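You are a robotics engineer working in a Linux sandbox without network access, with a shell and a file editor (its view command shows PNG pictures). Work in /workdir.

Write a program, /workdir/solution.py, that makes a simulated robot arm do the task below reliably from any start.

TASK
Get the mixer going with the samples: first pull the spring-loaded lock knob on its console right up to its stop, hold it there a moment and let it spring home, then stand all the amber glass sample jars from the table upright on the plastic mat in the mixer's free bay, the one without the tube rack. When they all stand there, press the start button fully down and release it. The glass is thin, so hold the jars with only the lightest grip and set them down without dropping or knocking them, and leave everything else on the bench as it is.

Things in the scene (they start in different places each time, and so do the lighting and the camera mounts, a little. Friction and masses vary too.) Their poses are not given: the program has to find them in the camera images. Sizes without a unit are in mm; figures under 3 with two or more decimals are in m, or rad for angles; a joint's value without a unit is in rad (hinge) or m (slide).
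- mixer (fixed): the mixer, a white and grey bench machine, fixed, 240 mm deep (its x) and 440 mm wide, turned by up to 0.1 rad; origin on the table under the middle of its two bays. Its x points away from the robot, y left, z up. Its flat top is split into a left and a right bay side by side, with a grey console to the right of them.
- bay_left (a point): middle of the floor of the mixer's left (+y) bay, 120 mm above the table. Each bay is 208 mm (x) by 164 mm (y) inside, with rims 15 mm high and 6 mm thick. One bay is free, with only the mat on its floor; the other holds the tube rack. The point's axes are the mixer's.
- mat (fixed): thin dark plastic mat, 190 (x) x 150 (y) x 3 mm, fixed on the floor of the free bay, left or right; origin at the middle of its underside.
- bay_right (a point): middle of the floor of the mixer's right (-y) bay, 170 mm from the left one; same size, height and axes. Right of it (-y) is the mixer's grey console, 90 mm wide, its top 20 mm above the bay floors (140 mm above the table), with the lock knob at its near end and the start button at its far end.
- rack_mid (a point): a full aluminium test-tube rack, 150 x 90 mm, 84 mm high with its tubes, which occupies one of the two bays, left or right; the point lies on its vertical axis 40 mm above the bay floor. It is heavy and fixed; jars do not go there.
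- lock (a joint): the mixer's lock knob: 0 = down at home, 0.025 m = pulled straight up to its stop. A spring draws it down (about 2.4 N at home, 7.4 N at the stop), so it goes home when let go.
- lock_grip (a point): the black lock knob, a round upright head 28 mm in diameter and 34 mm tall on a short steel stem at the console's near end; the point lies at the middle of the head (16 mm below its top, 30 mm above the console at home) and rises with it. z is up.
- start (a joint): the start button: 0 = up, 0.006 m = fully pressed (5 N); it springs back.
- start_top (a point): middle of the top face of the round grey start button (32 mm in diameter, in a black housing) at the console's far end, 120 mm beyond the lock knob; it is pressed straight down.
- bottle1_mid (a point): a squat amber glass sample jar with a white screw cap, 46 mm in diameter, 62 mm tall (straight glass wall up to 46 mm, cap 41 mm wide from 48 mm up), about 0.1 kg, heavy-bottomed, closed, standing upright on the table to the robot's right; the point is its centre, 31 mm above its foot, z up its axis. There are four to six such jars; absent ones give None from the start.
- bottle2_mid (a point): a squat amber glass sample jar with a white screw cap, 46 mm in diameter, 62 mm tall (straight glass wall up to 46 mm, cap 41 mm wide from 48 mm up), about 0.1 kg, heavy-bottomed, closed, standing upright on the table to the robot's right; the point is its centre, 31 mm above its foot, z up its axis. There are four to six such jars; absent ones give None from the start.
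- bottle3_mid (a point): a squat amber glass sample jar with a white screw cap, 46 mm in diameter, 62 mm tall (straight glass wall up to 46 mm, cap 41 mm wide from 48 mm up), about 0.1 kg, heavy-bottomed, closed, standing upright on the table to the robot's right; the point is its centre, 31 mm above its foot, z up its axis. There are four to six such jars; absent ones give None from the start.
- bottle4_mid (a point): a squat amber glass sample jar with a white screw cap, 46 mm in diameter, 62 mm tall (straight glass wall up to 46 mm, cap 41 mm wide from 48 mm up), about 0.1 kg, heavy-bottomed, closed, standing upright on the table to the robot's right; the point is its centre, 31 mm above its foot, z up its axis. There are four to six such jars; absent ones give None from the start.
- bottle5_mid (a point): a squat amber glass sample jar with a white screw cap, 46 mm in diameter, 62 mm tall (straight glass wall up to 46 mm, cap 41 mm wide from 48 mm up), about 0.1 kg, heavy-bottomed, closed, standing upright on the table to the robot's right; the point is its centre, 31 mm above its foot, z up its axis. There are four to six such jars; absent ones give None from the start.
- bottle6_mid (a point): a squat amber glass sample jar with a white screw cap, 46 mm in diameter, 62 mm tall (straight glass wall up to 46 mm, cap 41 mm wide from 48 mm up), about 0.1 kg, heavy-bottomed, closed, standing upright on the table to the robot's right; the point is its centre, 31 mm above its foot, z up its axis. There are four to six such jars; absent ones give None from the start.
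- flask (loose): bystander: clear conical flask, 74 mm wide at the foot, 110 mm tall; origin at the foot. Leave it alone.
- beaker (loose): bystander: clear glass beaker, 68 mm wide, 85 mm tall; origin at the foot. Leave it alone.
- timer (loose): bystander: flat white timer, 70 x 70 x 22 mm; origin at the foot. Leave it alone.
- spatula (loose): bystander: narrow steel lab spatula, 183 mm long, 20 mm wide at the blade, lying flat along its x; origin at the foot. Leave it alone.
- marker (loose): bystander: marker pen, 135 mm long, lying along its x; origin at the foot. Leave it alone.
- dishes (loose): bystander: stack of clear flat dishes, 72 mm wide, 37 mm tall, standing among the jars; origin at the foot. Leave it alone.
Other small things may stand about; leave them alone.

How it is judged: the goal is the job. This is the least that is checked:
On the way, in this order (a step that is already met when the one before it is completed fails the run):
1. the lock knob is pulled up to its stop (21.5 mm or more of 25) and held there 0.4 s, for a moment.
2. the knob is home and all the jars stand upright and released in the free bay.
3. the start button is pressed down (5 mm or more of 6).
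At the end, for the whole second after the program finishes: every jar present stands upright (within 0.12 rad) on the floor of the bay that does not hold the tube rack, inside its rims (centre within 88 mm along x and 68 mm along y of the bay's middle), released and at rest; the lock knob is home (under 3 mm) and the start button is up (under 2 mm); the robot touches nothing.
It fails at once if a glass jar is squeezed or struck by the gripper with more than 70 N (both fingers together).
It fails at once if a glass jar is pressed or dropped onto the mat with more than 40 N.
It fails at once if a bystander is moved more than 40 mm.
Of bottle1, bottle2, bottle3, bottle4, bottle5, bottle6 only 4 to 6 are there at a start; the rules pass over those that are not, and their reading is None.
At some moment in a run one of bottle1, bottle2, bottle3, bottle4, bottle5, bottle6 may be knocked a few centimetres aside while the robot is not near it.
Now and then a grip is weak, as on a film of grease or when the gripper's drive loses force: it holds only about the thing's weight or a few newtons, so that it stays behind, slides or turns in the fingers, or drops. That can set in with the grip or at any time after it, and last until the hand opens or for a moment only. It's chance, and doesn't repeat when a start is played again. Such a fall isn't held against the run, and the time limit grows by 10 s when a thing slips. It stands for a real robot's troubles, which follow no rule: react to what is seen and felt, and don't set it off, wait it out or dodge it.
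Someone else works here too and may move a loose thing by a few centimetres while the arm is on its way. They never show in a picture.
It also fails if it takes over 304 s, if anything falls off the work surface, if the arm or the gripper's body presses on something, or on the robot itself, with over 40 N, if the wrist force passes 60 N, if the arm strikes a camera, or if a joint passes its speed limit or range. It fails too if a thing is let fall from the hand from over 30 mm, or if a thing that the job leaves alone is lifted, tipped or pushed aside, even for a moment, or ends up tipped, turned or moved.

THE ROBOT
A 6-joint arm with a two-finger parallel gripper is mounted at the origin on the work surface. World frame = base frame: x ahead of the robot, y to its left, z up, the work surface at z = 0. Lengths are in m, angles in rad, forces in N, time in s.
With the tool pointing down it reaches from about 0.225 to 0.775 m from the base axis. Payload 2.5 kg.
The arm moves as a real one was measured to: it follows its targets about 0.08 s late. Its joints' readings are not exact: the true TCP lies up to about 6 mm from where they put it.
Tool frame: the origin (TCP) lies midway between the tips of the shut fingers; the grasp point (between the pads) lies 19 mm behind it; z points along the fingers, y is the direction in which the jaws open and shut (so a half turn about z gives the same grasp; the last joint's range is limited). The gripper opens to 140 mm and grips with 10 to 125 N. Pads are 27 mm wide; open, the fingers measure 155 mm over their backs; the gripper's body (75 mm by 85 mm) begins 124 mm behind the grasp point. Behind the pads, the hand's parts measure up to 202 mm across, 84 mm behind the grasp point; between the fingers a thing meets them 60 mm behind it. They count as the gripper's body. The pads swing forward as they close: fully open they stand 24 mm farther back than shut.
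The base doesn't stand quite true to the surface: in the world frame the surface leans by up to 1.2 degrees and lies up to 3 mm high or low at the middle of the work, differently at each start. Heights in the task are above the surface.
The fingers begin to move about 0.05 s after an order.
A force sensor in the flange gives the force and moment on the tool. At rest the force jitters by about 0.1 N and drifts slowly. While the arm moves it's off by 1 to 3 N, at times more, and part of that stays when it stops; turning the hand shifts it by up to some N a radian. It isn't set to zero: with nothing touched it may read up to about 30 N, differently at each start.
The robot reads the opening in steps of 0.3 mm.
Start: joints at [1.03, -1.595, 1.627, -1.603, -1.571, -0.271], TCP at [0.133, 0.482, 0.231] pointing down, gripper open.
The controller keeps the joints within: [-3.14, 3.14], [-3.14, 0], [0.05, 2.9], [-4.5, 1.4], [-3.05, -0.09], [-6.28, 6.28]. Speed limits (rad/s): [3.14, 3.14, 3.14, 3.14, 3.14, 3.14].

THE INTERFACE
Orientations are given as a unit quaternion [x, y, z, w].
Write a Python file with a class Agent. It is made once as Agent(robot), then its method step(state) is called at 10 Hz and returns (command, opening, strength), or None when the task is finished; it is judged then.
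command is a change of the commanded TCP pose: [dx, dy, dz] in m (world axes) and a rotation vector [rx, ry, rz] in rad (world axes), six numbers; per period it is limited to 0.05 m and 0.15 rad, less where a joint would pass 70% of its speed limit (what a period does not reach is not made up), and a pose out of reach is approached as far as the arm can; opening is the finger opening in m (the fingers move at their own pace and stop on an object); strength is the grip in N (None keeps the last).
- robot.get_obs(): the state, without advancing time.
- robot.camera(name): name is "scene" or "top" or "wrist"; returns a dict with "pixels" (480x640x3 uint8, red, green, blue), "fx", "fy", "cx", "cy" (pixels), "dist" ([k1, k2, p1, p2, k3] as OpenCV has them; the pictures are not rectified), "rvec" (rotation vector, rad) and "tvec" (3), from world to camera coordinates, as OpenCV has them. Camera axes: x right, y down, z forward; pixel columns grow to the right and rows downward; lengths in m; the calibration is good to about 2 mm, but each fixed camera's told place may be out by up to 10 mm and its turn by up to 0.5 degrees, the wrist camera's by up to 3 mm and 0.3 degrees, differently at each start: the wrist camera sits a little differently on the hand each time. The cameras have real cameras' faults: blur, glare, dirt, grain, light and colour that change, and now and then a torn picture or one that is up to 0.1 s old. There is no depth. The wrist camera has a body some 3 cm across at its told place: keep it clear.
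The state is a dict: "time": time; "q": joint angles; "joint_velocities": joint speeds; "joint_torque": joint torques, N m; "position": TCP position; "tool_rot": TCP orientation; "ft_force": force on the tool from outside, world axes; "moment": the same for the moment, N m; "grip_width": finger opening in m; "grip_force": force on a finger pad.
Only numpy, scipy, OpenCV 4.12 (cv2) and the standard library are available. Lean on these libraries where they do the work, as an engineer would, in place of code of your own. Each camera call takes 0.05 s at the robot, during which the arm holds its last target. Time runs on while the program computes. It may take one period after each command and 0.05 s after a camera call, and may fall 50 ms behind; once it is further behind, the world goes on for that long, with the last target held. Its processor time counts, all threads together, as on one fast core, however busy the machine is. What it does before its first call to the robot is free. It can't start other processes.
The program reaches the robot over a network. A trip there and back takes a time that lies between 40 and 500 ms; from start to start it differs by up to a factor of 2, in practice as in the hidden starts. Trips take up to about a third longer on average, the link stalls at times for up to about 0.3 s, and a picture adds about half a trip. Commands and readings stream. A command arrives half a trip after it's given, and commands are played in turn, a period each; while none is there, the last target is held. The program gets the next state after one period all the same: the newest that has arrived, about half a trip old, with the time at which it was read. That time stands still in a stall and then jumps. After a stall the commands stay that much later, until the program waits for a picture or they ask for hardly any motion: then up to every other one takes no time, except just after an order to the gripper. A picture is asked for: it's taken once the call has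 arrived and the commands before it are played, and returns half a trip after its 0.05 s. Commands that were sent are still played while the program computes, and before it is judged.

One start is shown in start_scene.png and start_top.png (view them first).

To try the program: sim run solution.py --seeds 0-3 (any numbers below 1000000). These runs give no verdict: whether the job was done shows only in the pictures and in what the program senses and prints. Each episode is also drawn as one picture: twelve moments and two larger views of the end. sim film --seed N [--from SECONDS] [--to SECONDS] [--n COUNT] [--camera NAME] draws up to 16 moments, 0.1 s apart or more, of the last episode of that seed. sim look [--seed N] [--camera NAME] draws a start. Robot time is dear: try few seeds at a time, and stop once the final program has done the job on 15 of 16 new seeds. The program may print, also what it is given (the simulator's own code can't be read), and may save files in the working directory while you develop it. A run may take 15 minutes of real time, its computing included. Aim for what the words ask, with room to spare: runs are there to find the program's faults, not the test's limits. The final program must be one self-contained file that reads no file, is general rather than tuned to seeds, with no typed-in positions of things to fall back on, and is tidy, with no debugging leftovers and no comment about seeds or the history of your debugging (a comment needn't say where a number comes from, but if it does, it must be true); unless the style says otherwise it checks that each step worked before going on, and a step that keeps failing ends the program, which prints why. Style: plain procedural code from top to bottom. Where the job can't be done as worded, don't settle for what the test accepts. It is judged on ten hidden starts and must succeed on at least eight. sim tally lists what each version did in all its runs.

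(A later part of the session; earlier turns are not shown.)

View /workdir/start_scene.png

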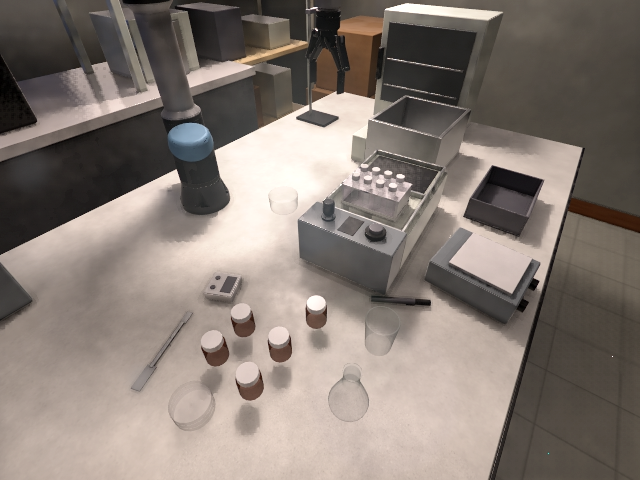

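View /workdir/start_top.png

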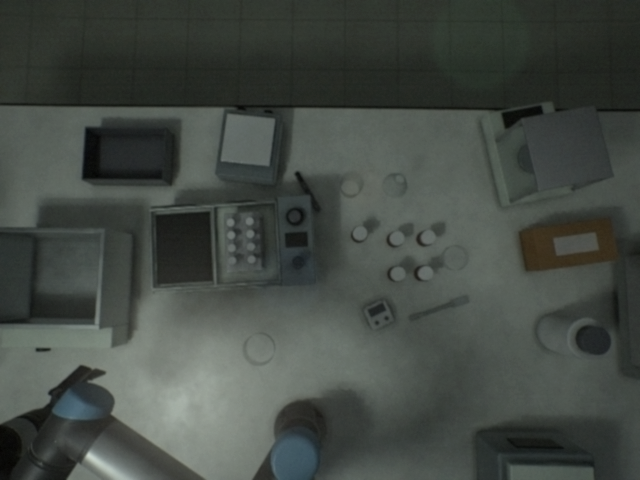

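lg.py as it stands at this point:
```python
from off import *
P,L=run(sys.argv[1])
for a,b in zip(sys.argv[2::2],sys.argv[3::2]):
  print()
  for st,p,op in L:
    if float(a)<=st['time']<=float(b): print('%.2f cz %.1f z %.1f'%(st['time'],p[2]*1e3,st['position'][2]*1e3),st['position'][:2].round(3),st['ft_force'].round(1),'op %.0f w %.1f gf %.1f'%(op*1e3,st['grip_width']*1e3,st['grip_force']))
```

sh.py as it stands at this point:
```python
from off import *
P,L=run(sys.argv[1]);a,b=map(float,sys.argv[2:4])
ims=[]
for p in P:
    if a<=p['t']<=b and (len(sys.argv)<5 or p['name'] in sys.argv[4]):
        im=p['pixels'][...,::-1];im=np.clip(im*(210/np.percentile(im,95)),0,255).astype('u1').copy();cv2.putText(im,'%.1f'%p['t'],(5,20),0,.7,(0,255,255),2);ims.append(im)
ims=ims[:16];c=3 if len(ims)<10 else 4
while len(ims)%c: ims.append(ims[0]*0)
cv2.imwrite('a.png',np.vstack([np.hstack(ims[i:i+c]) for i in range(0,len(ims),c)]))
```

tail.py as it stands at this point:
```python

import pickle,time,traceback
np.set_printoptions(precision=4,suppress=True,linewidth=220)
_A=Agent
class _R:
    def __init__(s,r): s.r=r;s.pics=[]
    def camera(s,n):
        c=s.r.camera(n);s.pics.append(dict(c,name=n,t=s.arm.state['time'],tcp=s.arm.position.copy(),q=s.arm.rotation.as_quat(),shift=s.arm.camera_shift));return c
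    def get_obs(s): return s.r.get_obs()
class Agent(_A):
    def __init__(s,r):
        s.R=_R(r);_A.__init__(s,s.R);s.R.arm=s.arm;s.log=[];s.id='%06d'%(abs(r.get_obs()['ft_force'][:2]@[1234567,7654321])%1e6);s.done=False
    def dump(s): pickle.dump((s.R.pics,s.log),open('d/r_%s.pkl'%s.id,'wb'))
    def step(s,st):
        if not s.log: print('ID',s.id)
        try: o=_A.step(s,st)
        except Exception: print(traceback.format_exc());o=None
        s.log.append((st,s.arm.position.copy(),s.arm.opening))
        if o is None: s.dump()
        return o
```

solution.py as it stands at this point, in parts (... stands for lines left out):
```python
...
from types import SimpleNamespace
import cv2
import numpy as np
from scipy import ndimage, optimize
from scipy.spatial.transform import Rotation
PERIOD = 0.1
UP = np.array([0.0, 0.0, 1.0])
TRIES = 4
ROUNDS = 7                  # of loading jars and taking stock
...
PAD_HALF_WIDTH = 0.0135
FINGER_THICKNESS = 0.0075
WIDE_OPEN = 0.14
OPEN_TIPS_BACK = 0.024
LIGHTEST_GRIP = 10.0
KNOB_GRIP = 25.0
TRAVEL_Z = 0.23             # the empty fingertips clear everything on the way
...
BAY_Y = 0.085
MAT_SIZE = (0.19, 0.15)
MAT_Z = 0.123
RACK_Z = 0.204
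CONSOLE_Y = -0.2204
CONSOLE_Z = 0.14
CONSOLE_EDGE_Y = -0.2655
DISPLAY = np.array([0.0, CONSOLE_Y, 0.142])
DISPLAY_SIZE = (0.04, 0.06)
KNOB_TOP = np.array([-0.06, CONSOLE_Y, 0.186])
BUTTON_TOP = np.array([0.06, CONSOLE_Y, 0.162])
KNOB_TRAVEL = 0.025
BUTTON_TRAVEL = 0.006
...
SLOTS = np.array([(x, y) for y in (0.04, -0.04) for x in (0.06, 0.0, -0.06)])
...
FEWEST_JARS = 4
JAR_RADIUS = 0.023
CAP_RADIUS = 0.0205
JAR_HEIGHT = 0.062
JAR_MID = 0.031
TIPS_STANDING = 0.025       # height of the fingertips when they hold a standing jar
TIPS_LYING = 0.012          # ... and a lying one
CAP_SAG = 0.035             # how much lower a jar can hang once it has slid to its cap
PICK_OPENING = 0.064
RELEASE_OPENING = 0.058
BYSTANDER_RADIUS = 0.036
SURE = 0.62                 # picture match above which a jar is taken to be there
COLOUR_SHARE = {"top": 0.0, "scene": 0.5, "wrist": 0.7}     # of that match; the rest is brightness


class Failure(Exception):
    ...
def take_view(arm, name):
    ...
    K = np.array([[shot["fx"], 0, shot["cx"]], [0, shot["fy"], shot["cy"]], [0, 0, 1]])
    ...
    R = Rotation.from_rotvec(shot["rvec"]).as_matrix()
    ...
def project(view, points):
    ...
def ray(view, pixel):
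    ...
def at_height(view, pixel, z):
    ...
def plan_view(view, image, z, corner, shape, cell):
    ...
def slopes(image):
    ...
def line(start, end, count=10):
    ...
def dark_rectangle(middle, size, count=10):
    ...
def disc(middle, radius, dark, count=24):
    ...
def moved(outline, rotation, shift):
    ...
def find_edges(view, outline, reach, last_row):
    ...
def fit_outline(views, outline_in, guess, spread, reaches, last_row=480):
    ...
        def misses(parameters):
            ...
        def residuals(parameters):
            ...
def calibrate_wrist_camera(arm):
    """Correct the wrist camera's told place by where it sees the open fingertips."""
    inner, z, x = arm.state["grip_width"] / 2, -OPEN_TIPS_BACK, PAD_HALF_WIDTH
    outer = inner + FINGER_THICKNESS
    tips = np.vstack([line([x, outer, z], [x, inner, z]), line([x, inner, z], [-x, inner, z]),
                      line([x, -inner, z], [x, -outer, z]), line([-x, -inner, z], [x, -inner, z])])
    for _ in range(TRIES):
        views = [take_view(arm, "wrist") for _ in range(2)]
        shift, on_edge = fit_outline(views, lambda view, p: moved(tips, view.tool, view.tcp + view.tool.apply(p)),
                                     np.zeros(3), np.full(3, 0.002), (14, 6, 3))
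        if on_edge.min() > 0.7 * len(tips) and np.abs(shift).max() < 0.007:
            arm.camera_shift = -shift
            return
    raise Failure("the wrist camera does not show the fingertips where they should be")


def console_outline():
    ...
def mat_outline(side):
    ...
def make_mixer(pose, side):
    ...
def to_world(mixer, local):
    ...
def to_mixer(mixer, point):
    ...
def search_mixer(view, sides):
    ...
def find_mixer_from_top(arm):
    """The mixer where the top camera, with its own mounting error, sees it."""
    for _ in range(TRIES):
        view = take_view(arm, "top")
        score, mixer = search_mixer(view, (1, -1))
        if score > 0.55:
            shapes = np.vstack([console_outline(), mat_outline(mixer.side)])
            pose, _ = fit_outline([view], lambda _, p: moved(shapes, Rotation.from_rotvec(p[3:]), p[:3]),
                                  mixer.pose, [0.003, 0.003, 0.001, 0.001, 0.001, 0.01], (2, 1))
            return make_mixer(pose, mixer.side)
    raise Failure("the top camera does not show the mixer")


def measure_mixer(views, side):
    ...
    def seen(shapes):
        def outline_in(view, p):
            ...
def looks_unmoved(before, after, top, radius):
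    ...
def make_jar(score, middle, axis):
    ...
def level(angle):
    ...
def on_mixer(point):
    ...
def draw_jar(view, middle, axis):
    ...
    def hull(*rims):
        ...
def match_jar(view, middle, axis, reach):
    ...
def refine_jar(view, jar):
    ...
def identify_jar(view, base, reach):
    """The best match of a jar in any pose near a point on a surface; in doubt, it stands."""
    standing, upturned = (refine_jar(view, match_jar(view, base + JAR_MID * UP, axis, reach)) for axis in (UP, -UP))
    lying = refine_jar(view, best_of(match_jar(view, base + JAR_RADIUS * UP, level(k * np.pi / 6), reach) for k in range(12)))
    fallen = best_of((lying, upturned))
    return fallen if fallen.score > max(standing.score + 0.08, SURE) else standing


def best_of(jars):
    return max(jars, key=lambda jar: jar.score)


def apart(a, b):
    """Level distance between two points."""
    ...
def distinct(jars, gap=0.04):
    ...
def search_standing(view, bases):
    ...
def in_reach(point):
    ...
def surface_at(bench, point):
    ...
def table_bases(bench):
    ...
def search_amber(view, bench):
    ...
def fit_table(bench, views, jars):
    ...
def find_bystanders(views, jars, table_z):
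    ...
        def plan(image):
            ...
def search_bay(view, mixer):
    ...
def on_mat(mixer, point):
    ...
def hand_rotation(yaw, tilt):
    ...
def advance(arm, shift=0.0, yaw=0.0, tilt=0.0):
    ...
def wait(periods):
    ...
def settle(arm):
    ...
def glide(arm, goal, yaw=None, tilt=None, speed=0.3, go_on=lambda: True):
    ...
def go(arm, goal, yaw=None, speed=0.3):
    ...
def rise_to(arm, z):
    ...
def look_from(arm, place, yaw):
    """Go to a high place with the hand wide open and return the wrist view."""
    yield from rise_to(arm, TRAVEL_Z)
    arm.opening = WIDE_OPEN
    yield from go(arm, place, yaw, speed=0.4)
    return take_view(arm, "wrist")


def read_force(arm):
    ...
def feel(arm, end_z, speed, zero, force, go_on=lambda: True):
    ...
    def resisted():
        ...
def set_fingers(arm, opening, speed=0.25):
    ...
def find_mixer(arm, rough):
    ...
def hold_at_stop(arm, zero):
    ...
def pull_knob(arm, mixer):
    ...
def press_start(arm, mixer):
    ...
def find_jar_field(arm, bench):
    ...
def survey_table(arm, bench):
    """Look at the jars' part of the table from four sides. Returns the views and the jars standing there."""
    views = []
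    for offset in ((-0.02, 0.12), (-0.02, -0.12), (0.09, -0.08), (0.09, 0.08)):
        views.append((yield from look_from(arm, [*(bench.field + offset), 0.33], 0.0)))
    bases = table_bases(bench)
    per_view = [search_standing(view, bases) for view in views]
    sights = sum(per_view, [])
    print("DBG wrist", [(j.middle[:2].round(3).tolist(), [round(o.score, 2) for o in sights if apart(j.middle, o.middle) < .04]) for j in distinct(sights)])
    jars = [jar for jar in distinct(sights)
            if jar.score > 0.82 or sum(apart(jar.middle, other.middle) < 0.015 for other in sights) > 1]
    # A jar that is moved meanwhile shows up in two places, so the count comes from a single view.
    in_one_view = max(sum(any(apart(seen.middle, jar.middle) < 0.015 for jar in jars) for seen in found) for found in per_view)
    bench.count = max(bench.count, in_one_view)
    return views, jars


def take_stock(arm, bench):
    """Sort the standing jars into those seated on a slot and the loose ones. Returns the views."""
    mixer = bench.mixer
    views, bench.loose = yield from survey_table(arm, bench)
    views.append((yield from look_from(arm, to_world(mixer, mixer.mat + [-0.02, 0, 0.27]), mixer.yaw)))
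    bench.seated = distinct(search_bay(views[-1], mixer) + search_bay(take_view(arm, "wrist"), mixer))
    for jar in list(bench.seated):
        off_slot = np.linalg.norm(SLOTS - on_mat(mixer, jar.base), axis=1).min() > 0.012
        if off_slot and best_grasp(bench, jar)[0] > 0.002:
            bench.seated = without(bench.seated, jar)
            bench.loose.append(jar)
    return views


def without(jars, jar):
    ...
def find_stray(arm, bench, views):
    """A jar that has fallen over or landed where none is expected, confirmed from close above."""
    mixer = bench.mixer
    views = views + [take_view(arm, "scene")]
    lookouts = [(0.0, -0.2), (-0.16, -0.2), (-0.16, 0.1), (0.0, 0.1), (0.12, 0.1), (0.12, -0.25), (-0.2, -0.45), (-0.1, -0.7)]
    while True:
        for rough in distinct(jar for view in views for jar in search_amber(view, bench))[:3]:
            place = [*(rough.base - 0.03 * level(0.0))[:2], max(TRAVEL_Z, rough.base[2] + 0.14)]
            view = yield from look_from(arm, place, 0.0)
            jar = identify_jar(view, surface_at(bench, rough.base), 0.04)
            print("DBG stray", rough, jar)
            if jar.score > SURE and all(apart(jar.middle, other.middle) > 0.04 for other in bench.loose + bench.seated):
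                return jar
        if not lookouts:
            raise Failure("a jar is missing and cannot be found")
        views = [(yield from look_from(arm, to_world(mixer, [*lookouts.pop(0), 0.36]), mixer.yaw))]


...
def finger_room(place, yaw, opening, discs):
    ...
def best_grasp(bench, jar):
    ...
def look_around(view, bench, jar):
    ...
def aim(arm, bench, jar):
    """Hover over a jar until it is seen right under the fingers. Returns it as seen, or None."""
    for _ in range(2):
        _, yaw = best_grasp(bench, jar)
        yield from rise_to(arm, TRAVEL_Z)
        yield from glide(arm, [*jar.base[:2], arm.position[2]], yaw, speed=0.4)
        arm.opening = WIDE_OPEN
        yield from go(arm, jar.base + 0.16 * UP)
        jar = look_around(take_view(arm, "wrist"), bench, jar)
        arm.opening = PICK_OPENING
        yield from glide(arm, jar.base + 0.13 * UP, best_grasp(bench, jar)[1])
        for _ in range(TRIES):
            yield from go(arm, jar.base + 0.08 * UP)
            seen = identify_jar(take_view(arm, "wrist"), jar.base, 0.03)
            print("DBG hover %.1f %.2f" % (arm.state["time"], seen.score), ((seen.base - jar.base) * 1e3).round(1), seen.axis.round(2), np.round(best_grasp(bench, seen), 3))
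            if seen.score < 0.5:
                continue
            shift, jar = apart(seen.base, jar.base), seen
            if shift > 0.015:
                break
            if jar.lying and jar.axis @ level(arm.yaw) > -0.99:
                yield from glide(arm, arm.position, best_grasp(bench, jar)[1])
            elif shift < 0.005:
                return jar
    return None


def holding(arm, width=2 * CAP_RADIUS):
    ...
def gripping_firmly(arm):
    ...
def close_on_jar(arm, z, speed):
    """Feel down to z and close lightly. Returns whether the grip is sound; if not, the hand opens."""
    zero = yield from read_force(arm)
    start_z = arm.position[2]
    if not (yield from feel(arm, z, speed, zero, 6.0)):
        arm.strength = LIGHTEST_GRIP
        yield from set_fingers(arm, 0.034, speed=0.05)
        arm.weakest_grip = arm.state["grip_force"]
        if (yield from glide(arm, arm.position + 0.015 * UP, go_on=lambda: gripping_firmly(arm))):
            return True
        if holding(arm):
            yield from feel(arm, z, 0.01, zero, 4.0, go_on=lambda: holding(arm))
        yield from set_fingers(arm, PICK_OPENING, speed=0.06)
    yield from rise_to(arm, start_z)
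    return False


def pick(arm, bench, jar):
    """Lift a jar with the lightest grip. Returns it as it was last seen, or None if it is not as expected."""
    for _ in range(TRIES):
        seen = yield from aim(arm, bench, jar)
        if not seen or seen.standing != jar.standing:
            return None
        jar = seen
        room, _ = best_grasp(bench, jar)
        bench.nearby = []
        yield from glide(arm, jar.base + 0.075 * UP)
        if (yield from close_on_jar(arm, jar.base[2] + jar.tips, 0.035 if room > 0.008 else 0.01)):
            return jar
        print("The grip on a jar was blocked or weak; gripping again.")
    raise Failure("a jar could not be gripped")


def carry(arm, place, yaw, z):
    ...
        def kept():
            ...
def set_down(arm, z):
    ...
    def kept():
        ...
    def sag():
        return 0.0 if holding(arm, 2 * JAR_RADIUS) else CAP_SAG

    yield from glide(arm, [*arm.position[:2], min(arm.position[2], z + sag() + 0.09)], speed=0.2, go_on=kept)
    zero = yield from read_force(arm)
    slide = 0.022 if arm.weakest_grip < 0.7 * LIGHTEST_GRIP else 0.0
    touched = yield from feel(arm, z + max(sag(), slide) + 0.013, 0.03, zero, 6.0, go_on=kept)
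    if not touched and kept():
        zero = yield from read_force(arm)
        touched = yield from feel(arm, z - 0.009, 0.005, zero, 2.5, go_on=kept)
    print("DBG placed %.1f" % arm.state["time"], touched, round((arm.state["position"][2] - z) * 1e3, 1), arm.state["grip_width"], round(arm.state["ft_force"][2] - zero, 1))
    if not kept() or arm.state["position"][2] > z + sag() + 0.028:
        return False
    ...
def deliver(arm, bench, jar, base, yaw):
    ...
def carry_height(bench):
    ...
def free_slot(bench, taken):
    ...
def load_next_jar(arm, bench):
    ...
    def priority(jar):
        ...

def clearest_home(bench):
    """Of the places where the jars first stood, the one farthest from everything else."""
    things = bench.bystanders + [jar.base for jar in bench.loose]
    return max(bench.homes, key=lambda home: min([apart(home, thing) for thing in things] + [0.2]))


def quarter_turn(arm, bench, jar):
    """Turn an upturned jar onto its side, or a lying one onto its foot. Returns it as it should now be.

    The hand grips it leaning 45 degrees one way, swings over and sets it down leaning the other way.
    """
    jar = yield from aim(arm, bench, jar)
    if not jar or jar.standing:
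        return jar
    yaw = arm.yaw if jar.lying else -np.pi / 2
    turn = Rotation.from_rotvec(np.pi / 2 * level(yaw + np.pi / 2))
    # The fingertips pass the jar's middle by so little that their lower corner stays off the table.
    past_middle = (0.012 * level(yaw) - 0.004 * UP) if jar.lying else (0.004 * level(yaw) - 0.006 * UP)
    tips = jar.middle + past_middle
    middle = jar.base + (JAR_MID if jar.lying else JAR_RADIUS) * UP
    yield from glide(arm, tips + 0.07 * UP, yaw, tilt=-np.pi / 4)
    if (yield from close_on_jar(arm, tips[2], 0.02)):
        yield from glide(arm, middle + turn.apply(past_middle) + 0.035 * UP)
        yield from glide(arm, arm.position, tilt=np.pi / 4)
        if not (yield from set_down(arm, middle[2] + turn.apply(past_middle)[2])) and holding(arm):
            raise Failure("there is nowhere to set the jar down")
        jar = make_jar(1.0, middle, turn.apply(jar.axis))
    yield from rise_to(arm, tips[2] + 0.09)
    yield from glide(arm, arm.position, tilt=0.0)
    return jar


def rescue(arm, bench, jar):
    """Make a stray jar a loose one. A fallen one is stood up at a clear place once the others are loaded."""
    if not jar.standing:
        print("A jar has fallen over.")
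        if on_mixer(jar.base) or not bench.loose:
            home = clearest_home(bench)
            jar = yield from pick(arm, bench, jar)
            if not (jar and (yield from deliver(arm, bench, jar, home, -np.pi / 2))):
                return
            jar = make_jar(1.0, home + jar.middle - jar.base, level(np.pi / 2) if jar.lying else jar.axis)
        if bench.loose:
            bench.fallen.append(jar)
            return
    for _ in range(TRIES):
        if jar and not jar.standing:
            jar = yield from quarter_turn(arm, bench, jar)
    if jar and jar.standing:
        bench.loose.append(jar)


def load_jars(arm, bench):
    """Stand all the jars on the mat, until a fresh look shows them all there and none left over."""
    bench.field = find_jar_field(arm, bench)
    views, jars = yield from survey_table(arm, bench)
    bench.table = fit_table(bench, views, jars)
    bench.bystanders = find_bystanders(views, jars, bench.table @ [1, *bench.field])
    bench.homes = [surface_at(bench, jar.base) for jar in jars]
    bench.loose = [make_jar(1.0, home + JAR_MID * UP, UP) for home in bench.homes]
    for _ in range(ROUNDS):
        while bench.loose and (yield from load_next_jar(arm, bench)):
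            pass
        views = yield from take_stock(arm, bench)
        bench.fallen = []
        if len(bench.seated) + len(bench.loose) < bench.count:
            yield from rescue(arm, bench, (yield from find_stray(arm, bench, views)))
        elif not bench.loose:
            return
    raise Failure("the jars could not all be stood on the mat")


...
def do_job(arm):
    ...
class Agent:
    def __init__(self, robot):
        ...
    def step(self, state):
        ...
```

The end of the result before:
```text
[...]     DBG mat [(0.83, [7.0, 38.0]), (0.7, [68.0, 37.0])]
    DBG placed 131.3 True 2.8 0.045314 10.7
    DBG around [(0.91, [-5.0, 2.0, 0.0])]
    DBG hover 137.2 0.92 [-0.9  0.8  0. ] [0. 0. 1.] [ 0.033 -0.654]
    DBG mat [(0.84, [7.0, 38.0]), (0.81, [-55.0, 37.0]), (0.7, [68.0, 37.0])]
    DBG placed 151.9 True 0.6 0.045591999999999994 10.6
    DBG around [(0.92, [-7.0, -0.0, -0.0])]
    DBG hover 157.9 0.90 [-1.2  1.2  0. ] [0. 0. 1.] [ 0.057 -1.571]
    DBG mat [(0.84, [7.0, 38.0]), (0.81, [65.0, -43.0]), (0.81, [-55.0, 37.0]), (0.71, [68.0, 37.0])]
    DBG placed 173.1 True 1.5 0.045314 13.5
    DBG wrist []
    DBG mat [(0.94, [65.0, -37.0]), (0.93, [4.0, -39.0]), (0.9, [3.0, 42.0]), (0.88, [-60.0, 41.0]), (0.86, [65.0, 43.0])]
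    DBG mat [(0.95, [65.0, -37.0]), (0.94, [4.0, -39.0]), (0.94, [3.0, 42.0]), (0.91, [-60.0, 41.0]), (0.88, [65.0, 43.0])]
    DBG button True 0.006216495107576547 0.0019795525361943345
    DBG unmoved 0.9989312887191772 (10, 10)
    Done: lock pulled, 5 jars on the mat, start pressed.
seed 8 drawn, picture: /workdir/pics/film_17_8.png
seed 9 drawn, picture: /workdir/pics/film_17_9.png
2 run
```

```bash
cd /workdir; sim film --seed 8 --from 130 --to 200 --n 16 --camera scene; python3 lg.py 527066 47 49.2; python3 sh.py 527066 55 63; cp a.png b.png;  (cat solution.py tail.py) >/dev/null; ls -la d/r_983844*; sim film --seed 8 --from 170 --to 181 --n 6 --camera wrist
```

View /workdir/pics/part_3_8.png

View /workdir/pics/part_4_8.png

View /workdir/b.png

```text
picture: /workdir/pics/part_3_8.png

47.02 cz 24.5 z 24.5 [ 0.44 -0.18] [-13.8  -5.6 -13. ] op 49 w 58.9 gf 0.0
47.12 cz 24.5 z 24.5 [ 0.44 -0.18] [-13.2  -5.5 -13.2] op 44 w 53.1 gf 0.0
47.23 cz 24.5 z 24.5 [ 0.44 -0.18] [-13.4  -5.5 -12.9] op 39 w 48.1 gf 0.0
47.32 cz 24.5 z 24.6 [ 0.44  -0.181] [-13.1  -5.4 -11.8] op 34 w 45.3 gf 9.9
47.42 cz 28.2 z 24.5 [ 0.44  -0.181] [-13.   -5.7 -13.3] op 34 w 45.0 gf 10.8
47.52 cz 35.7 z 24.7 [ 0.44 -0.18] [-13.   -5.5 -14.7] op 34 w 45.0 gf 10.6
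47.62 cz 39.5 z 27.3 [ 0.44 -0.18] [-13.9  -5.2 -14.3] op 34 w 45.0 gf 10.0
47.73 cz 42.1 z 34.1 [ 0.44 -0.18] [-13.1  -5.1 -14.4] op 34 w 44.8 gf 10.0
47.83 cz 49.9 z 38.7 [ 0.44 -0.18] [-13.2  -5.3 -13.8] op 34 w 44.8 gf 10.0
47.92 cz 62.3 z 41.9 [ 0.44 -0.18] [-12.8  -5.4 -15.5] op 34 w 44.5 gf 10.0
48.02 cz 65.1 z 48.8 [ 0.44 -0.18] [-14.5  -5.2  -5.2] op 34 w 42.0 gf 10.0
48.12 cz 73.3 z 58.8 [ 0.44 -0.18] [-13.8  -4.7 -12.2] op 34 w 39.8 gf 10.9
48.23 cz 78.0 z 65.1 [ 0.44  -0.181] [-13.2  -6.  -11.6] op 34 w 35.3 gf 0.2
48.32 cz 91.6 z 71.2 [ 0.44 -0.18] [-13.5  -4.8 -13.8] op 34 w 33.9 gf 0.0
48.42 cz 112.5 z 77.4 [ 0.44 -0.18] [-13.1  -5.9 -15.2] op 34 w 33.9 gf 0.0
48.52 cz 138.1 z 87.2 [ 0.44 -0.18] [-12.8  -5.2 -15.2] op 34 w 33.9 gf 0.0
48.62 cz 165.3 z 107.3 [ 0.44 -0.18] [-12.7  -5.6 -13.5] op 34 w 33.9 gf 0.0
48.73 cz 190.8 z 131.5 [ 0.44  -0.181] [-13.8  -5.5 -14.1] op 34 w 33.9 gf 0.0
48.83 cz 211.7 z 158.3 [ 0.44  -0.181] [-13.4  -6.3 -13. ] op 34 w 33.9 gf 0.0
48.92 cz 225.3 z 184.2 [ 0.44  -0.181] [-13.9  -5.4 -13.1] op 34 w 33.9 gf 0.0
49.02 cz 230.0 z 206.2 [ 0.44  -0.181] [-12.   -6.2 -12.1] op 34 w 33.9 gf 0.0
49.12 cz 230.7 z 221.6 [ 0.44  -0.181] [-12.6  -5.8 -11.3] op 140 w 33.9 gf 0.0
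-rw-r--r-- 1 agent agent 38290773 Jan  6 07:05 d/r_983844.pkl
picture: /workdir/pics/part_4_8.png
```

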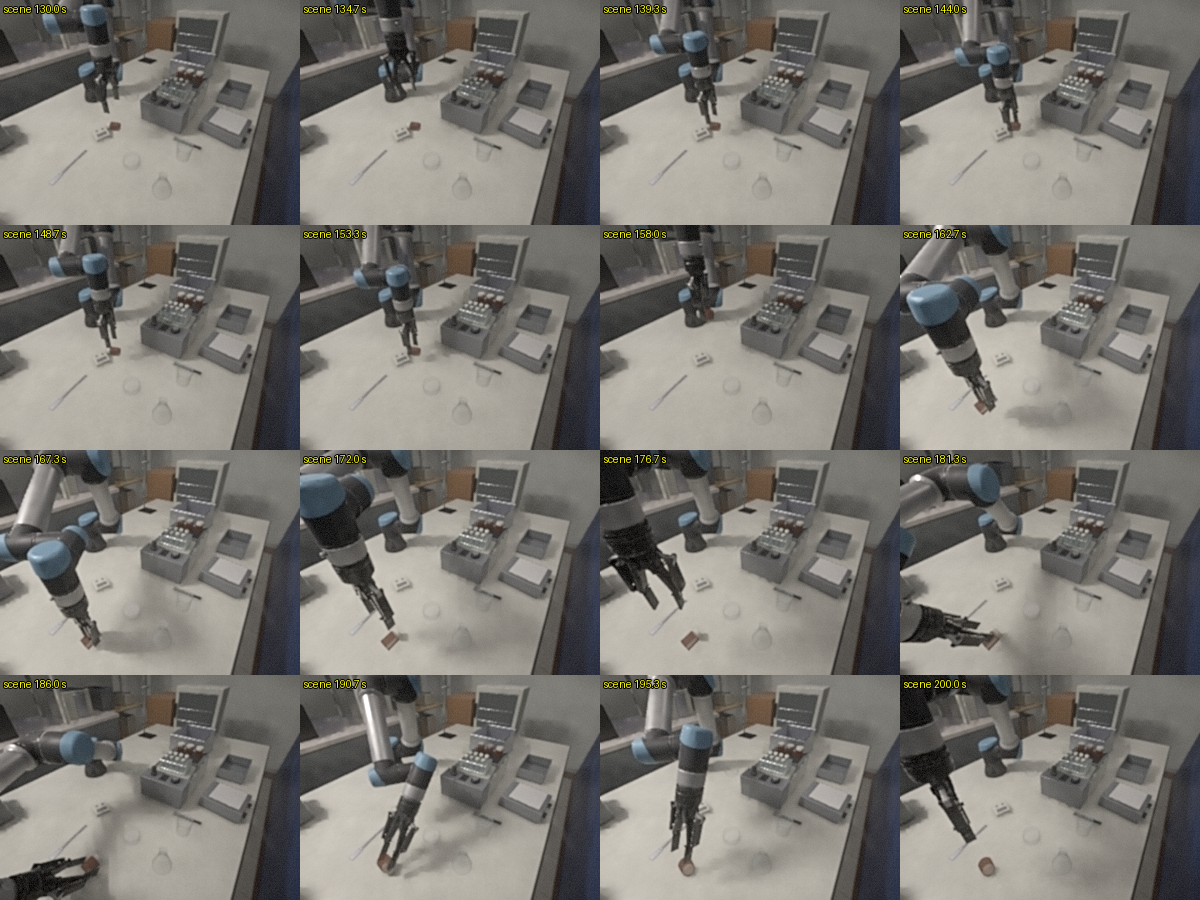

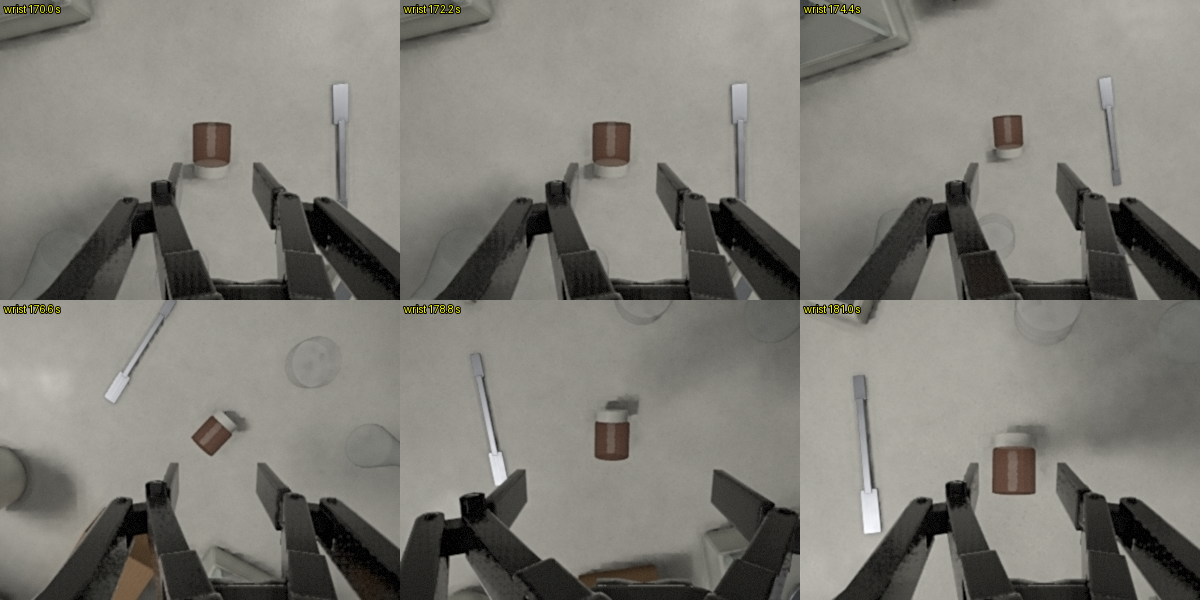

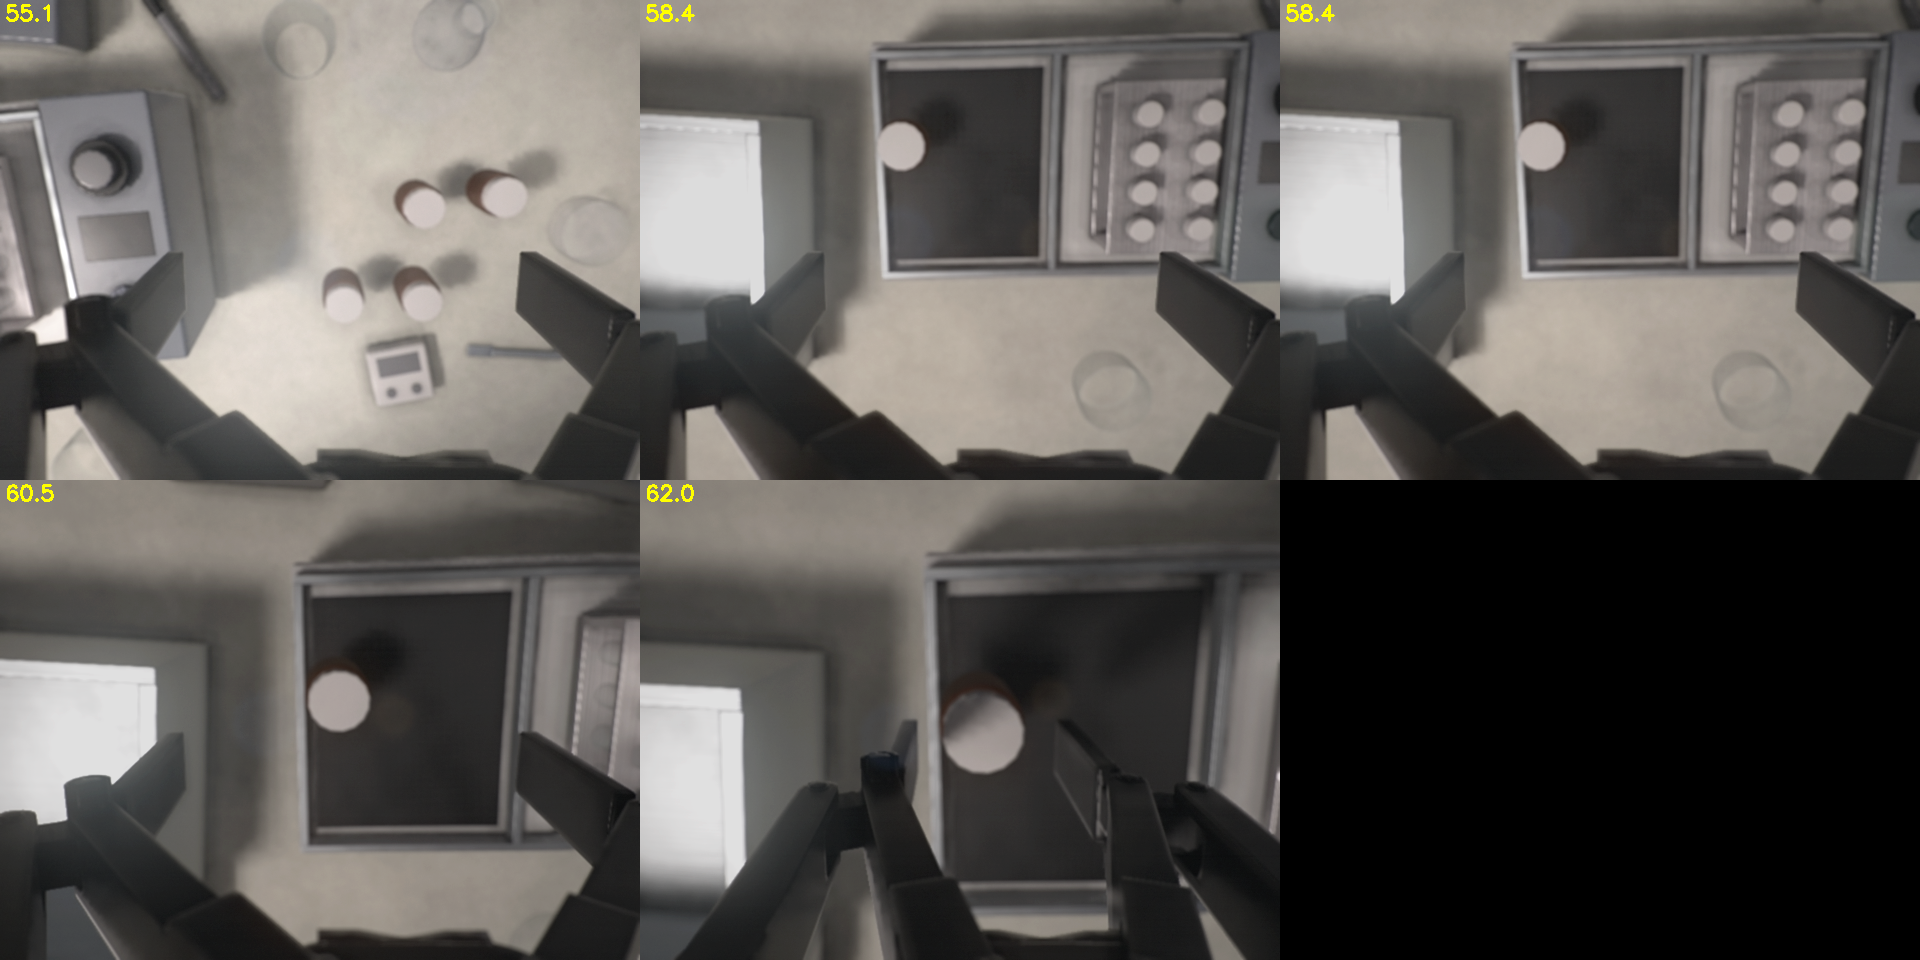

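```bash
cd /workdir; python3 - <<'E'
s=open('solution.py').read()
def rep(a,b):
    global s
    assert s.count(a)==1,(a,s.count(a))
    s=s.replace(a,b)
rep('''def best_of(jars):''','''def end_for_end(view, jar):
    """A lying jar with its glass where it was seen but its cap at the other end."""
    return refine_jar(view, make_jar(jar.score, jar.middle - 0.014 * jar.axis, -jar.axis))


def cap_evidence(view, jar):
    """How much edge there is where the jar's cap should be. White on white, it shows little else."""
    glass, cap, (x, y) = draw_jar(view, jar.middle, jar.axis)
    edges = np.hypot(*slopes(np.log(view.grey + 0.05)))
    rows, columns = np.nonzero((cap > 0.05) & (cv2.dilate(glass, np.ones((9, 9))) < 0.1))
    return ndimage.map_coordinates(edges, [rows + y, columns + x], order=0).sum() / (len(rows) + 1)


def best_of(jars):''')
rep('''            print("DBG stray", rough, jar)
            if jar.score > SURE and all(apart(jar.middle, other.middle) > 0.04 for other in bench.loose + bench.seated):
                return jar
''','''            print("DBG stray", rough.score, jar.score, jar.middle, jar.axis)
            if jar.score > SURE and all(apart(jar.middle, other.middle) > 0.04 for other in bench.loose + bench.seated):
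                ends = [jar, end_for_end(view, jar)] if jar.lying else [jar]
                print("DBG ends", [(e.axis, e.score, cap_evidence(view, e)) for e in ends])
                return max(ends, key=lambda end: cap_evidence(view, end))
''')
rep('''            seen = identify_jar(take_view(arm, "wrist"), jar.base, 0.03)
''','''            view = take_view(arm, "wrist")
            seen = identify_jar(view, jar.base, 0.03)
            if seen.lying and seen.axis @ jar.axis < -0.5:
                seen = end_for_end(view, seen)
''')
rep('''        yield from rise_to(arm, TRAVEL_Z)
        yield from glide(arm, [*jar.base[:2], arm.position[2]], yaw, speed=0.4)
''','''        yield from rise_to(arm, TRAVEL_Z if apart(arm.position, jar.base) > 0.04 else jar.base[2] + 0.16)
        yield from glide(arm, [*jar.base[:2], arm.position[2]], yaw, speed=0.4)
''')
rep('''        bench.nearby = []
        yield from glide(arm, jar.base + 0.075 * UP)
        if (yield from close_on_jar(arm, jar.base[2] + jar.tips, 0.035 if room > 0.008 else 0.01)):
''','''        bench.nearby = []
        arm.opening, speed = (PICK_OPENING, 0.035) if room > 0.006 else (NARROW_OPENING, 0.012)
        yield from glide(arm, jar.base + 0.075 * UP)
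        if (yield from close_on_jar(arm, jar.base[2] + jar.tips, speed)):
''')
rep('''RELEASE_OPENING = 0.058''','''NARROW_OPENING = 0.056''')
s=s.replace("RELEASE_OPENING","NARROW_OPENING")
rep('''    start_z = arm.position[2]
''','''    start_z, opening = arm.position[2], arm.opening
''')
rep("yield from set_fingers(arm, PICK_OPENING, speed=0.06)","yield from set_fingers(arm, opening, speed=0.06)")
rep('''    jar = yield from aim(arm, bench, jar)
    if not jar or jar.standing:
        return jar
    yaw = arm.yaw''','''    yaw = arm.yaw''')
rep('''    for _ in range(TRIES):
        if jar and not jar.standing:
            jar = yield from quarter_turn(arm, bench, jar)
    if jar and jar.standing:
        bench.loose.append(jar)
''','''    for _ in range(TRIES + 1):
        jar = yield from aim(arm, bench, jar)
        if not jar:
            return
        if jar.standing:
            bench.loose.append(jar)
            return
        jar = yield from quarter_turn(arm, jar)
''')
rep("def quarter_turn(arm, bench, jar)","def quarter_turn(arm, jar)")
rep('''    if not jar.standing:
        print("A jar has fallen over.")
        if on_mixer(jar.base) or not bench.loose:
            home = clearest_home(bench)
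            jar = yield from pick(arm, bench, jar)
            if not (jar and (yield from deliver(arm, bench, jar, home, -np.pi / 2))):
                return
            jar = make_jar(1.0, home + jar.middle - jar.base, level(np.pi / 2) if jar.lying else jar.axis)
        if bench.loose:
            bench.fallen.append(jar)
            return
''','''    if jar.standing:
        bench.loose.append(jar)
        return
    home = clearest_home(bench)
    in_place = apart(jar.base, home) < 0.02 and not (jar.lying and jar.axis[1] < 0.9)
    if on_mixer(jar.base) or not (bench.loose or in_place):
        jar = yield from pick(arm, bench, jar)
        if not (jar and (yield from deliver(arm, bench, jar, home, -np.pi / 2))):
            return
        jar = make_jar(1.0, home + jar.middle - jar.base, level(np.pi / 2) if jar.lying else jar.axis)
    if bench.loose:
        bench.fallen.append(jar)
        return
''')
rep('''        while bench.loose and (yield from load_next_jar(arm, bench)):
            pass
''','''        while bench.loose and (yield from load_next_jar(arm, bench)):
            if bench.fallen and not bench.loose:
                yield from rescue(arm, bench, bench.fallen.pop())
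''')
rep('''            yield from rescue(arm, bench, (yield from find_stray(arm, bench, views)))
''','''            print("A jar is not where it should be; looking for it.")
            yield from rescue(arm, bench, (yield from find_stray(arm, bench, views)))
''')
open('solution.py','w').write(s)
t=open('tail.py').read()
t=t.replace("if o is None: s.dump()","if o is None or (st['time']>295 and not s.done): s.done=True;s.dump()")
open('tail.py','w').write(t)
E
(cat solution.py tail.py sab.py; echo "TRIG=lambda p:p[1]>-.17 and p[2]>.2") > dev.py;  sim run dev.py --seeds 8 | cut -c1-220 | tail -n +16 &
sleep 2; (cat solution.py tail.py sab.py; echo "TRIG=lambda p:p[1]>.12") > dev2.py;  sim run dev2.py --seeds 10 | cut -c1-220 > o2.txt; wait; cat o2.txt
```

```text
    DBG around [(0.89, [1.0, 4.0, 0.0])]
    DBG hover 46.8 0.88 [-0.6 -0.   0. ] [0. 0. 1.] [ 0.03  -1.571]
    DBG mat [(0.85, [65.0, 37.0])]
    SABOTAGE 52.475 [ 0.44   -0.1653  0.2514]
    A jar slipped out of the fingers.
    DBG wrist [([0.511, -0.437], [0.93, 0.89, 0.92]), ([0.446, -0.341], [0.91, 0.9, 0.92, 0.88]), ([0.284, -0.139], [0.68])]
    DBG mat [(0.95, [62.0, 42.0])]
    DBG mat [(0.96, [62.0, 42.0])]
    A jar is not where it should be; looking for it.
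    DBG stray 0.9032419919967651 0.8668055534362793 [ 0.327  -0.1395  0.0296] [ 0.  0. -1.]
    DBG ends [(array([ 0.,  0., -1.]), 0.8668055534362793, np.float32(0.0026820614))]
    DBG around [(0.9, [1.0, 4.0, -0.0])]
    DBG hover 71.1 0.87 [-0.6 -0.   0. ] [0. 0. 1.] [ 0.048 -1.571]
    DBG mat [(0.83, [65.0, 37.0])]
    DBG placed 86.8 True 0.9 0.045036 10.6
    DBG around [(0.9, [-7.0, 2.0, -0.0])]
    DBG hover 93.7 0.85 [-0.6  0.6  0. ] [0. 0. 1.] [ 0.115 -1.571]
    DBG mat [(0.85, [4.0, 37.0]), (0.83, [65.0, 37.0])]
    DBG placed 109.6 True 2.1 0.045036 13.4
    DBG around []
    DBG hover 115.1 0.88 [-1.2  0.6  0. ] [ 0.  0. -1.] [ 0.039 -1.571]
    DBG placed 130.3 True -3.0 0.045314 10.5
    DBG around []
    DBG hover 134.2 0.88 [ 0.6 -1.2  0. ] [ 0.  0. -1.] [ 0.121 -1.571]
    DBG placed 150.4 True -2.4 0.045036 13.3
    DBG around []
    DBG hover 156.0 0.89 [ 0.8 -2.3 -0. ] [0. 1. 0.] [ 0.123 -1.571]
    DBG placed 171.8 True -0.9 0.045036 13.1
    DBG around [(0.9, [1.0, -2.0, 0.0])]
    DBG hover 177.4 0.86 [-0.6  0.6  0. ] [0. 0. 1.] [ 0.125 -1.571]
    DBG around [(0.9, [1.0, 0.0, 0.0])]
    DBG hover 179.9 0.86 [-0.6 -0.   0. ] [0. 0. 1.] [ 0.125 -1.571]
    DBG mat [(0.85, [4.0, 37.0]), (0.83, [65.0, 37.0]), (0.82, [-55.0, 40.0])]
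    DBG placed 195.4 True 1.7 0.045036 9.0
    DBG wrist []
    DBG mat [(0.97, [1.0, 41.0]), (0.97, [-60.0, 40.0]), (0.97, [63.0, -38.0]), (0.95, [62.0, 42.0])]
    DBG mat [(0.97, [1.0, 41.0]), (0.97, [-60.0, 40.0]), (0.97, [63.0, -38.0]), (0.95, [62.0, 42.0])]
    DBG button True 0.005978767554679576 0.004403788645290507
    DBG unmoved 0.9995246529579163 (10, 10)
    Done: lock pulled, 4 jars on the mat, start pressed.
seed 8 drawn, picture: /workdir/pics/film_18_8.png
1 run
seed 10: ran (148.47 s, 3.67 s of it while the program computed)
  peaks (forces smoothed over 0.04 s; joint_speed as a share of its limit): {'wrist_N': 17.43, 'joint_speed': 0.39}; upsets: ['bottle4 knocked at 16.8 s']
  printed:
    ID 316234
    DBG mixer 0.7502479553222656 [ 0.5441  0.2075 -0.0008 -0.0044  0.0066 -0.0707  0.0129  0.0081 -0.0182] [148 119 110]
    DBG knob True 0.025538106052522463 -16.421990952797767
    DBG unmoved 0.9997497200965881 (10, 10)
    DBG scene [(0.94, [0.489, -0.434]), (0.93, [0.559, -0.347]), (0.86, [0.438, -0.146]), (0.82, [0.562, -0.165]), (0.8, [0.442, -0.253])]
    DBG wrist [([0.451, -0.269], [0.88, 0.91, 0.93, 0.94]), ([0.501, -0.446], [0.94, 0.84, 0.93]), ([0.445, -0.166], [0.86, 0.91, 0.92]), ([0.569, -0.357], [0.9, 0.81, 0.8]), ([0.608, -0.366], [0.81, 0.8, 0.9]), ([0.564,
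    DBG heights [[0.5441, 0.2075, -0.0008], [0.448, -0.269, -0.0028], [0.4977, -0.4469, -0.0011], [0.4449, -0.1654, -0.0003], [0.6052, -0.3655, -0.0021], [0.5642, -0.18, -0.0012]]
    DBG bystanders [(0.71, [0.557, -0.268]), (0.64, [0.716, -0.276]), (0.51, [0.355, -0.238]), (0.33, [0.731, -0.079]), (0.3, [0.458, 0.008]), (0.3, [0.458, 0.007]), (0.28, [0.797, -0.088])]
    DBG around [(0.82, [2.0, 2.0, -0.0])]
    DBG hover 25.1 0.85 [-1.2  0.6  0. ] [0. 0. 1.] [ 0.04  -1.571]
    DBG mat []
    DBG placed 38.5 True 0.5 0.045314 10.7
    DBG around [(0.78, [4.0, 1.0, -0.0])]
    DBG hover 44.0 0.82 [-1.2 -0.   0. ] [0. 0. 1.] [ 0.034 -1.571]
    DBG mat [(0.88, [63.0, 38.0])]
    SABOTAGE 50.5833 [0.5446 0.1235 0.2351]
    DBG placed 51.2 False 87.8 0.033915999999999995 -0.0
    A jar slipped out of the fingers.
    DBG wrist [([0.45, -0.27], [0.88, 0.91, 0.93, 0.94]), ([0.501, -0.447], [0.94, 0.83, 0.93]), ([0.608, -0.366], [0.91, 0.81, 0.8, 0.91])]
    DBG mat [(0.9, [-7.0, 23.0]), (0.86, [63.0, 43.0])]
    DBG mat [(0.9, [-7.0, 23.0]), (0.86, [63.0, 43.0])]
    DBG around [(0.93, [-2.0, -1.0, -0.0]), (0.85, [71.0, 14.0, -1.0])]
    DBG hover 62.0 0.96 [-0.6 -0.5  0. ] [0. 0. 1.] [ 0.035 -0.071]
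    DBG placed 72.6 True 0.2 0.045591999999999994 8.2
    DBG around [(0.87, [-2.0, 3.0, 0.0])]
    DBG hover 77.8 0.90 [-0.8  0.   0. ] [0. 0. 1.] [ 0.034 -0.785]
    DBG mat [(0.94, [4.0, 38.0]), (0.87, [63.0, 38.0])]
    DBG placed 90.6 True 2.0 0.045314 7.9
    DBG around [(0.87, [-4.0, -1.0, -0.0])]
    DBG hover 96.2 0.90 [-0.6  0.6  0. ] [0. 0. 1.] [ 0.045 -1.571]
    DBG mat [(0.94, [4.0, 38.0]), (0.93, [-57.0, 38.0]), (0.87, [63.0, 38.0])]
    DBG placed 109.0 True 2.5 0.045036 6.7
    DBG around [(0.89, [-7.0, -0.0, 0.0])]
    DBG hover 114.4 0.91 [-0.6 -0.   0. ] [0. 0. 1.] [ 0.127 -1.571]
    DBG mat [(0.94, [4.0, 38.0]), (0.93, [-57.0, 38.0]), (0.91, [60.0, -40.0]), (0.87, [63.0, 38.0])]
    DBG placed 127.7 True 2.1 0.045314 7.5
    DBG wrist []
    DBG mat [(0.92, [-60.0, 41.0]), (0.91, [64.0, -37.0]), (0.9, [2.0, 42.0]), (0.9, [2.0, -39.0]), (0.86, [63.0, 43.0])]
    DBG mat [(0.92, [-60.0, 41.0]), (0.91, [64.0, -37.0]), (0.89, [2.0, 42.0]), (0.89, [2.0, -39.0]), (0.86, [63.0, 43.0])]
    DBG button True 0.006131655250049495 0.003472744030744185
    DBG unmoved 0.9998107552528381 (10, 10)
    Done: lock pulled, 5 jars on the mat, start pressed.
seed 10 drawn, picture: /workdir/pics/film_19_10.png
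1 run
```

```bash
cd /workdir; python3 - <<'E'
s=open('solution.py').read()
def rep(a,b):
    global s
    assert s.count(a)==1,(a,s.count(a))
    s=s.replace(a,b)
a=s.index("    # A jar that is moved meanwhile");b=s.index("def take_stock")
s=s[:a]+'''    # A jar that is moved meanwhile shows up in two places, so one view gives the count and later sightings win.
    seen_in = [[any(apart(seen.middle, jar.middle) < 0.015 for seen in found) for found in per_view[::-1]] for jar in jars]
    count = max(map(sum, zip(*seen_in)), default=0)
    bench.count = max(bench.count, count)
    return views, [jars[k] for k in sorted(range(len(jars)), key=seen_in.__getitem__, reverse=True)[:count]]


'''+s[b:]
open('solution.py','w').write(s)
E
cat > lay.py <<'E'

def pull_knob(arm,mixer): yield from wait(1)
def press_start(arm,mixer): yield from wait(1)
def load_jars(arm,bench):
    bench.field = find_jar_field(arm, bench)
    views, jars = yield from survey_table(arm, bench)
    bench.table = fit_table(bench, views, jars)
    jar=min(jars,key=lambda j:j.base[1]);jar=make_jar(1,surface_at(bench,jar.base)+JAR_MID*UP,UP)
    bench.loose=without(jars,min(jars,key=lambda j:j.base[1]))
    jar=yield from aim(arm,bench,jar)
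    jar=yield from quarter_turn(arm,jar)
    print('true',jar.axis)
    for yaw in (0,-1,-2,-3,-4):
        view=yield from look_from(arm,[*(jar.base-.03*level(yaw))[:2],.23],yaw)
        j=identify_jar(view,jar.base,.04)
        print([(e.axis.round(1),round(float(e.score),2),round(float(cap_evidence(view,e)),4)) for e in (j,end_for_end(view,j))])
E
cat solution.py tail.py lay.py > dev.py; sim run dev.py --seeds 4-6 | grep -v DBG
```

```text
seed 4: ran (42.97 s, 1.86 s of it while the program computed)
  peaks (forces smoothed over 0.04 s; joint_speed as a share of its limit): {'wrist_N': 9.58, 'joint_speed': 0.42}
  printed:
    ID 214502
    true [ 0. -1.  0.]
    [(array([0., 0., 1.]), 0.71, 0.0014), (array([ 0.,  0., -1.]), 0.15, 0.0011)]
    [(array([0., 0., 1.]), 0.75, 0.0036), (array([ 0.,  0., -1.]), 0.17, 0.0012)]
    [(array([0., 0., 1.]), 0.8, 0.0033), (array([ 0.,  0., -1.]), 0.21, 0.001)]
    [(array([0., 0., 1.]), 0.77, 0.0055), (array([ 0.,  0., -1.]), 0.21, 0.001)]
    [(array([0., 0., 1.]), 0.68, 0.0069), (array([ 0.,  0., -1.]), 0.14, 0.0014)]
    Done: lock pulled, 0 jars on the mat, start pressed.
seed 5: ran (48.18 s, 1.75 s of it while the program computed)
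  peaks (forces smoothed over 0.04 s; joint_speed as a share of its limit): {'wrist_N': 8.52, 'joint_speed': 0.42}
  printed:
    ID 022374
    true [ 0. -1.  0.]
    [(array([0., 1., 0.]), 0.95, 0.0023), (array([-0., -1.,  0.]), 0.93, 0.0291)]
    [(array([0., 1., 0.]), 0.95, 0.0027), (array([-0., -1.,  0.]), 0.93, 0.0377)]
    [(array([0., 1., 0.]), 0.93, 0.0026), (array([-0., -1.,  0.]), 0.92, 0.0409)]
    [(array([0., 1., 0.]), 0.96, 0.0029), (array([-0., -1.,  0.]), 0.93, 0.0381)]
    [(array([0., 1., 0.]), 0.95, 0.0027), (array([-0., -1.,  0.]), 0.94, 0.0389)]
    Done: lock pulled, 0 jars on the mat, start pressed.
seed 6: ran (41.18 s, 2.43 s of it while the program computed)
  peaks (forces smoothed over 0.04 s; joint_speed as a share of its limit): {'wrist_N': 3.38, 'joint_speed': 0.42}; upsets: ['bottle1 knocked at 20.4 s']
  printed:
    ID 160187
    true [0. 0. 1.]
    [(array([0., 0., 1.]), 0.85, 0.0029), (array([ 0.,  0., -1.]), 0.53, 0.0018)]
    [(array([0., 0., 1.]), 0.83, 0.003), (array([ 0.,  0., -1.]), 0.54, 0.0017)]
    [(array([0., 0., 1.]), 0.87, 0.0025), (array([ 0.,  0., -1.]), 0.51, 0.0016)]
    [(array([0., 0., 1.]), 0.82, 0.0041), (array([ 0.,  0., -1.]), 0.46, 0.002)]
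    [(array([0., 0., 1.]), 0.8, 0.0078), (array([ 0.,  0., -1.]), 0.46, 0.0018)]
    Done: lock pulled, 0 jars on the mat, start pressed.
seed 4 drawn, picture: /workdir/pics/film_22_4.png
seed 5 drawn, picture: /workdir/pics/film_22_5.png
seed 6 drawn, picture: /workdir/pics/film_22_6.png
3 run
```

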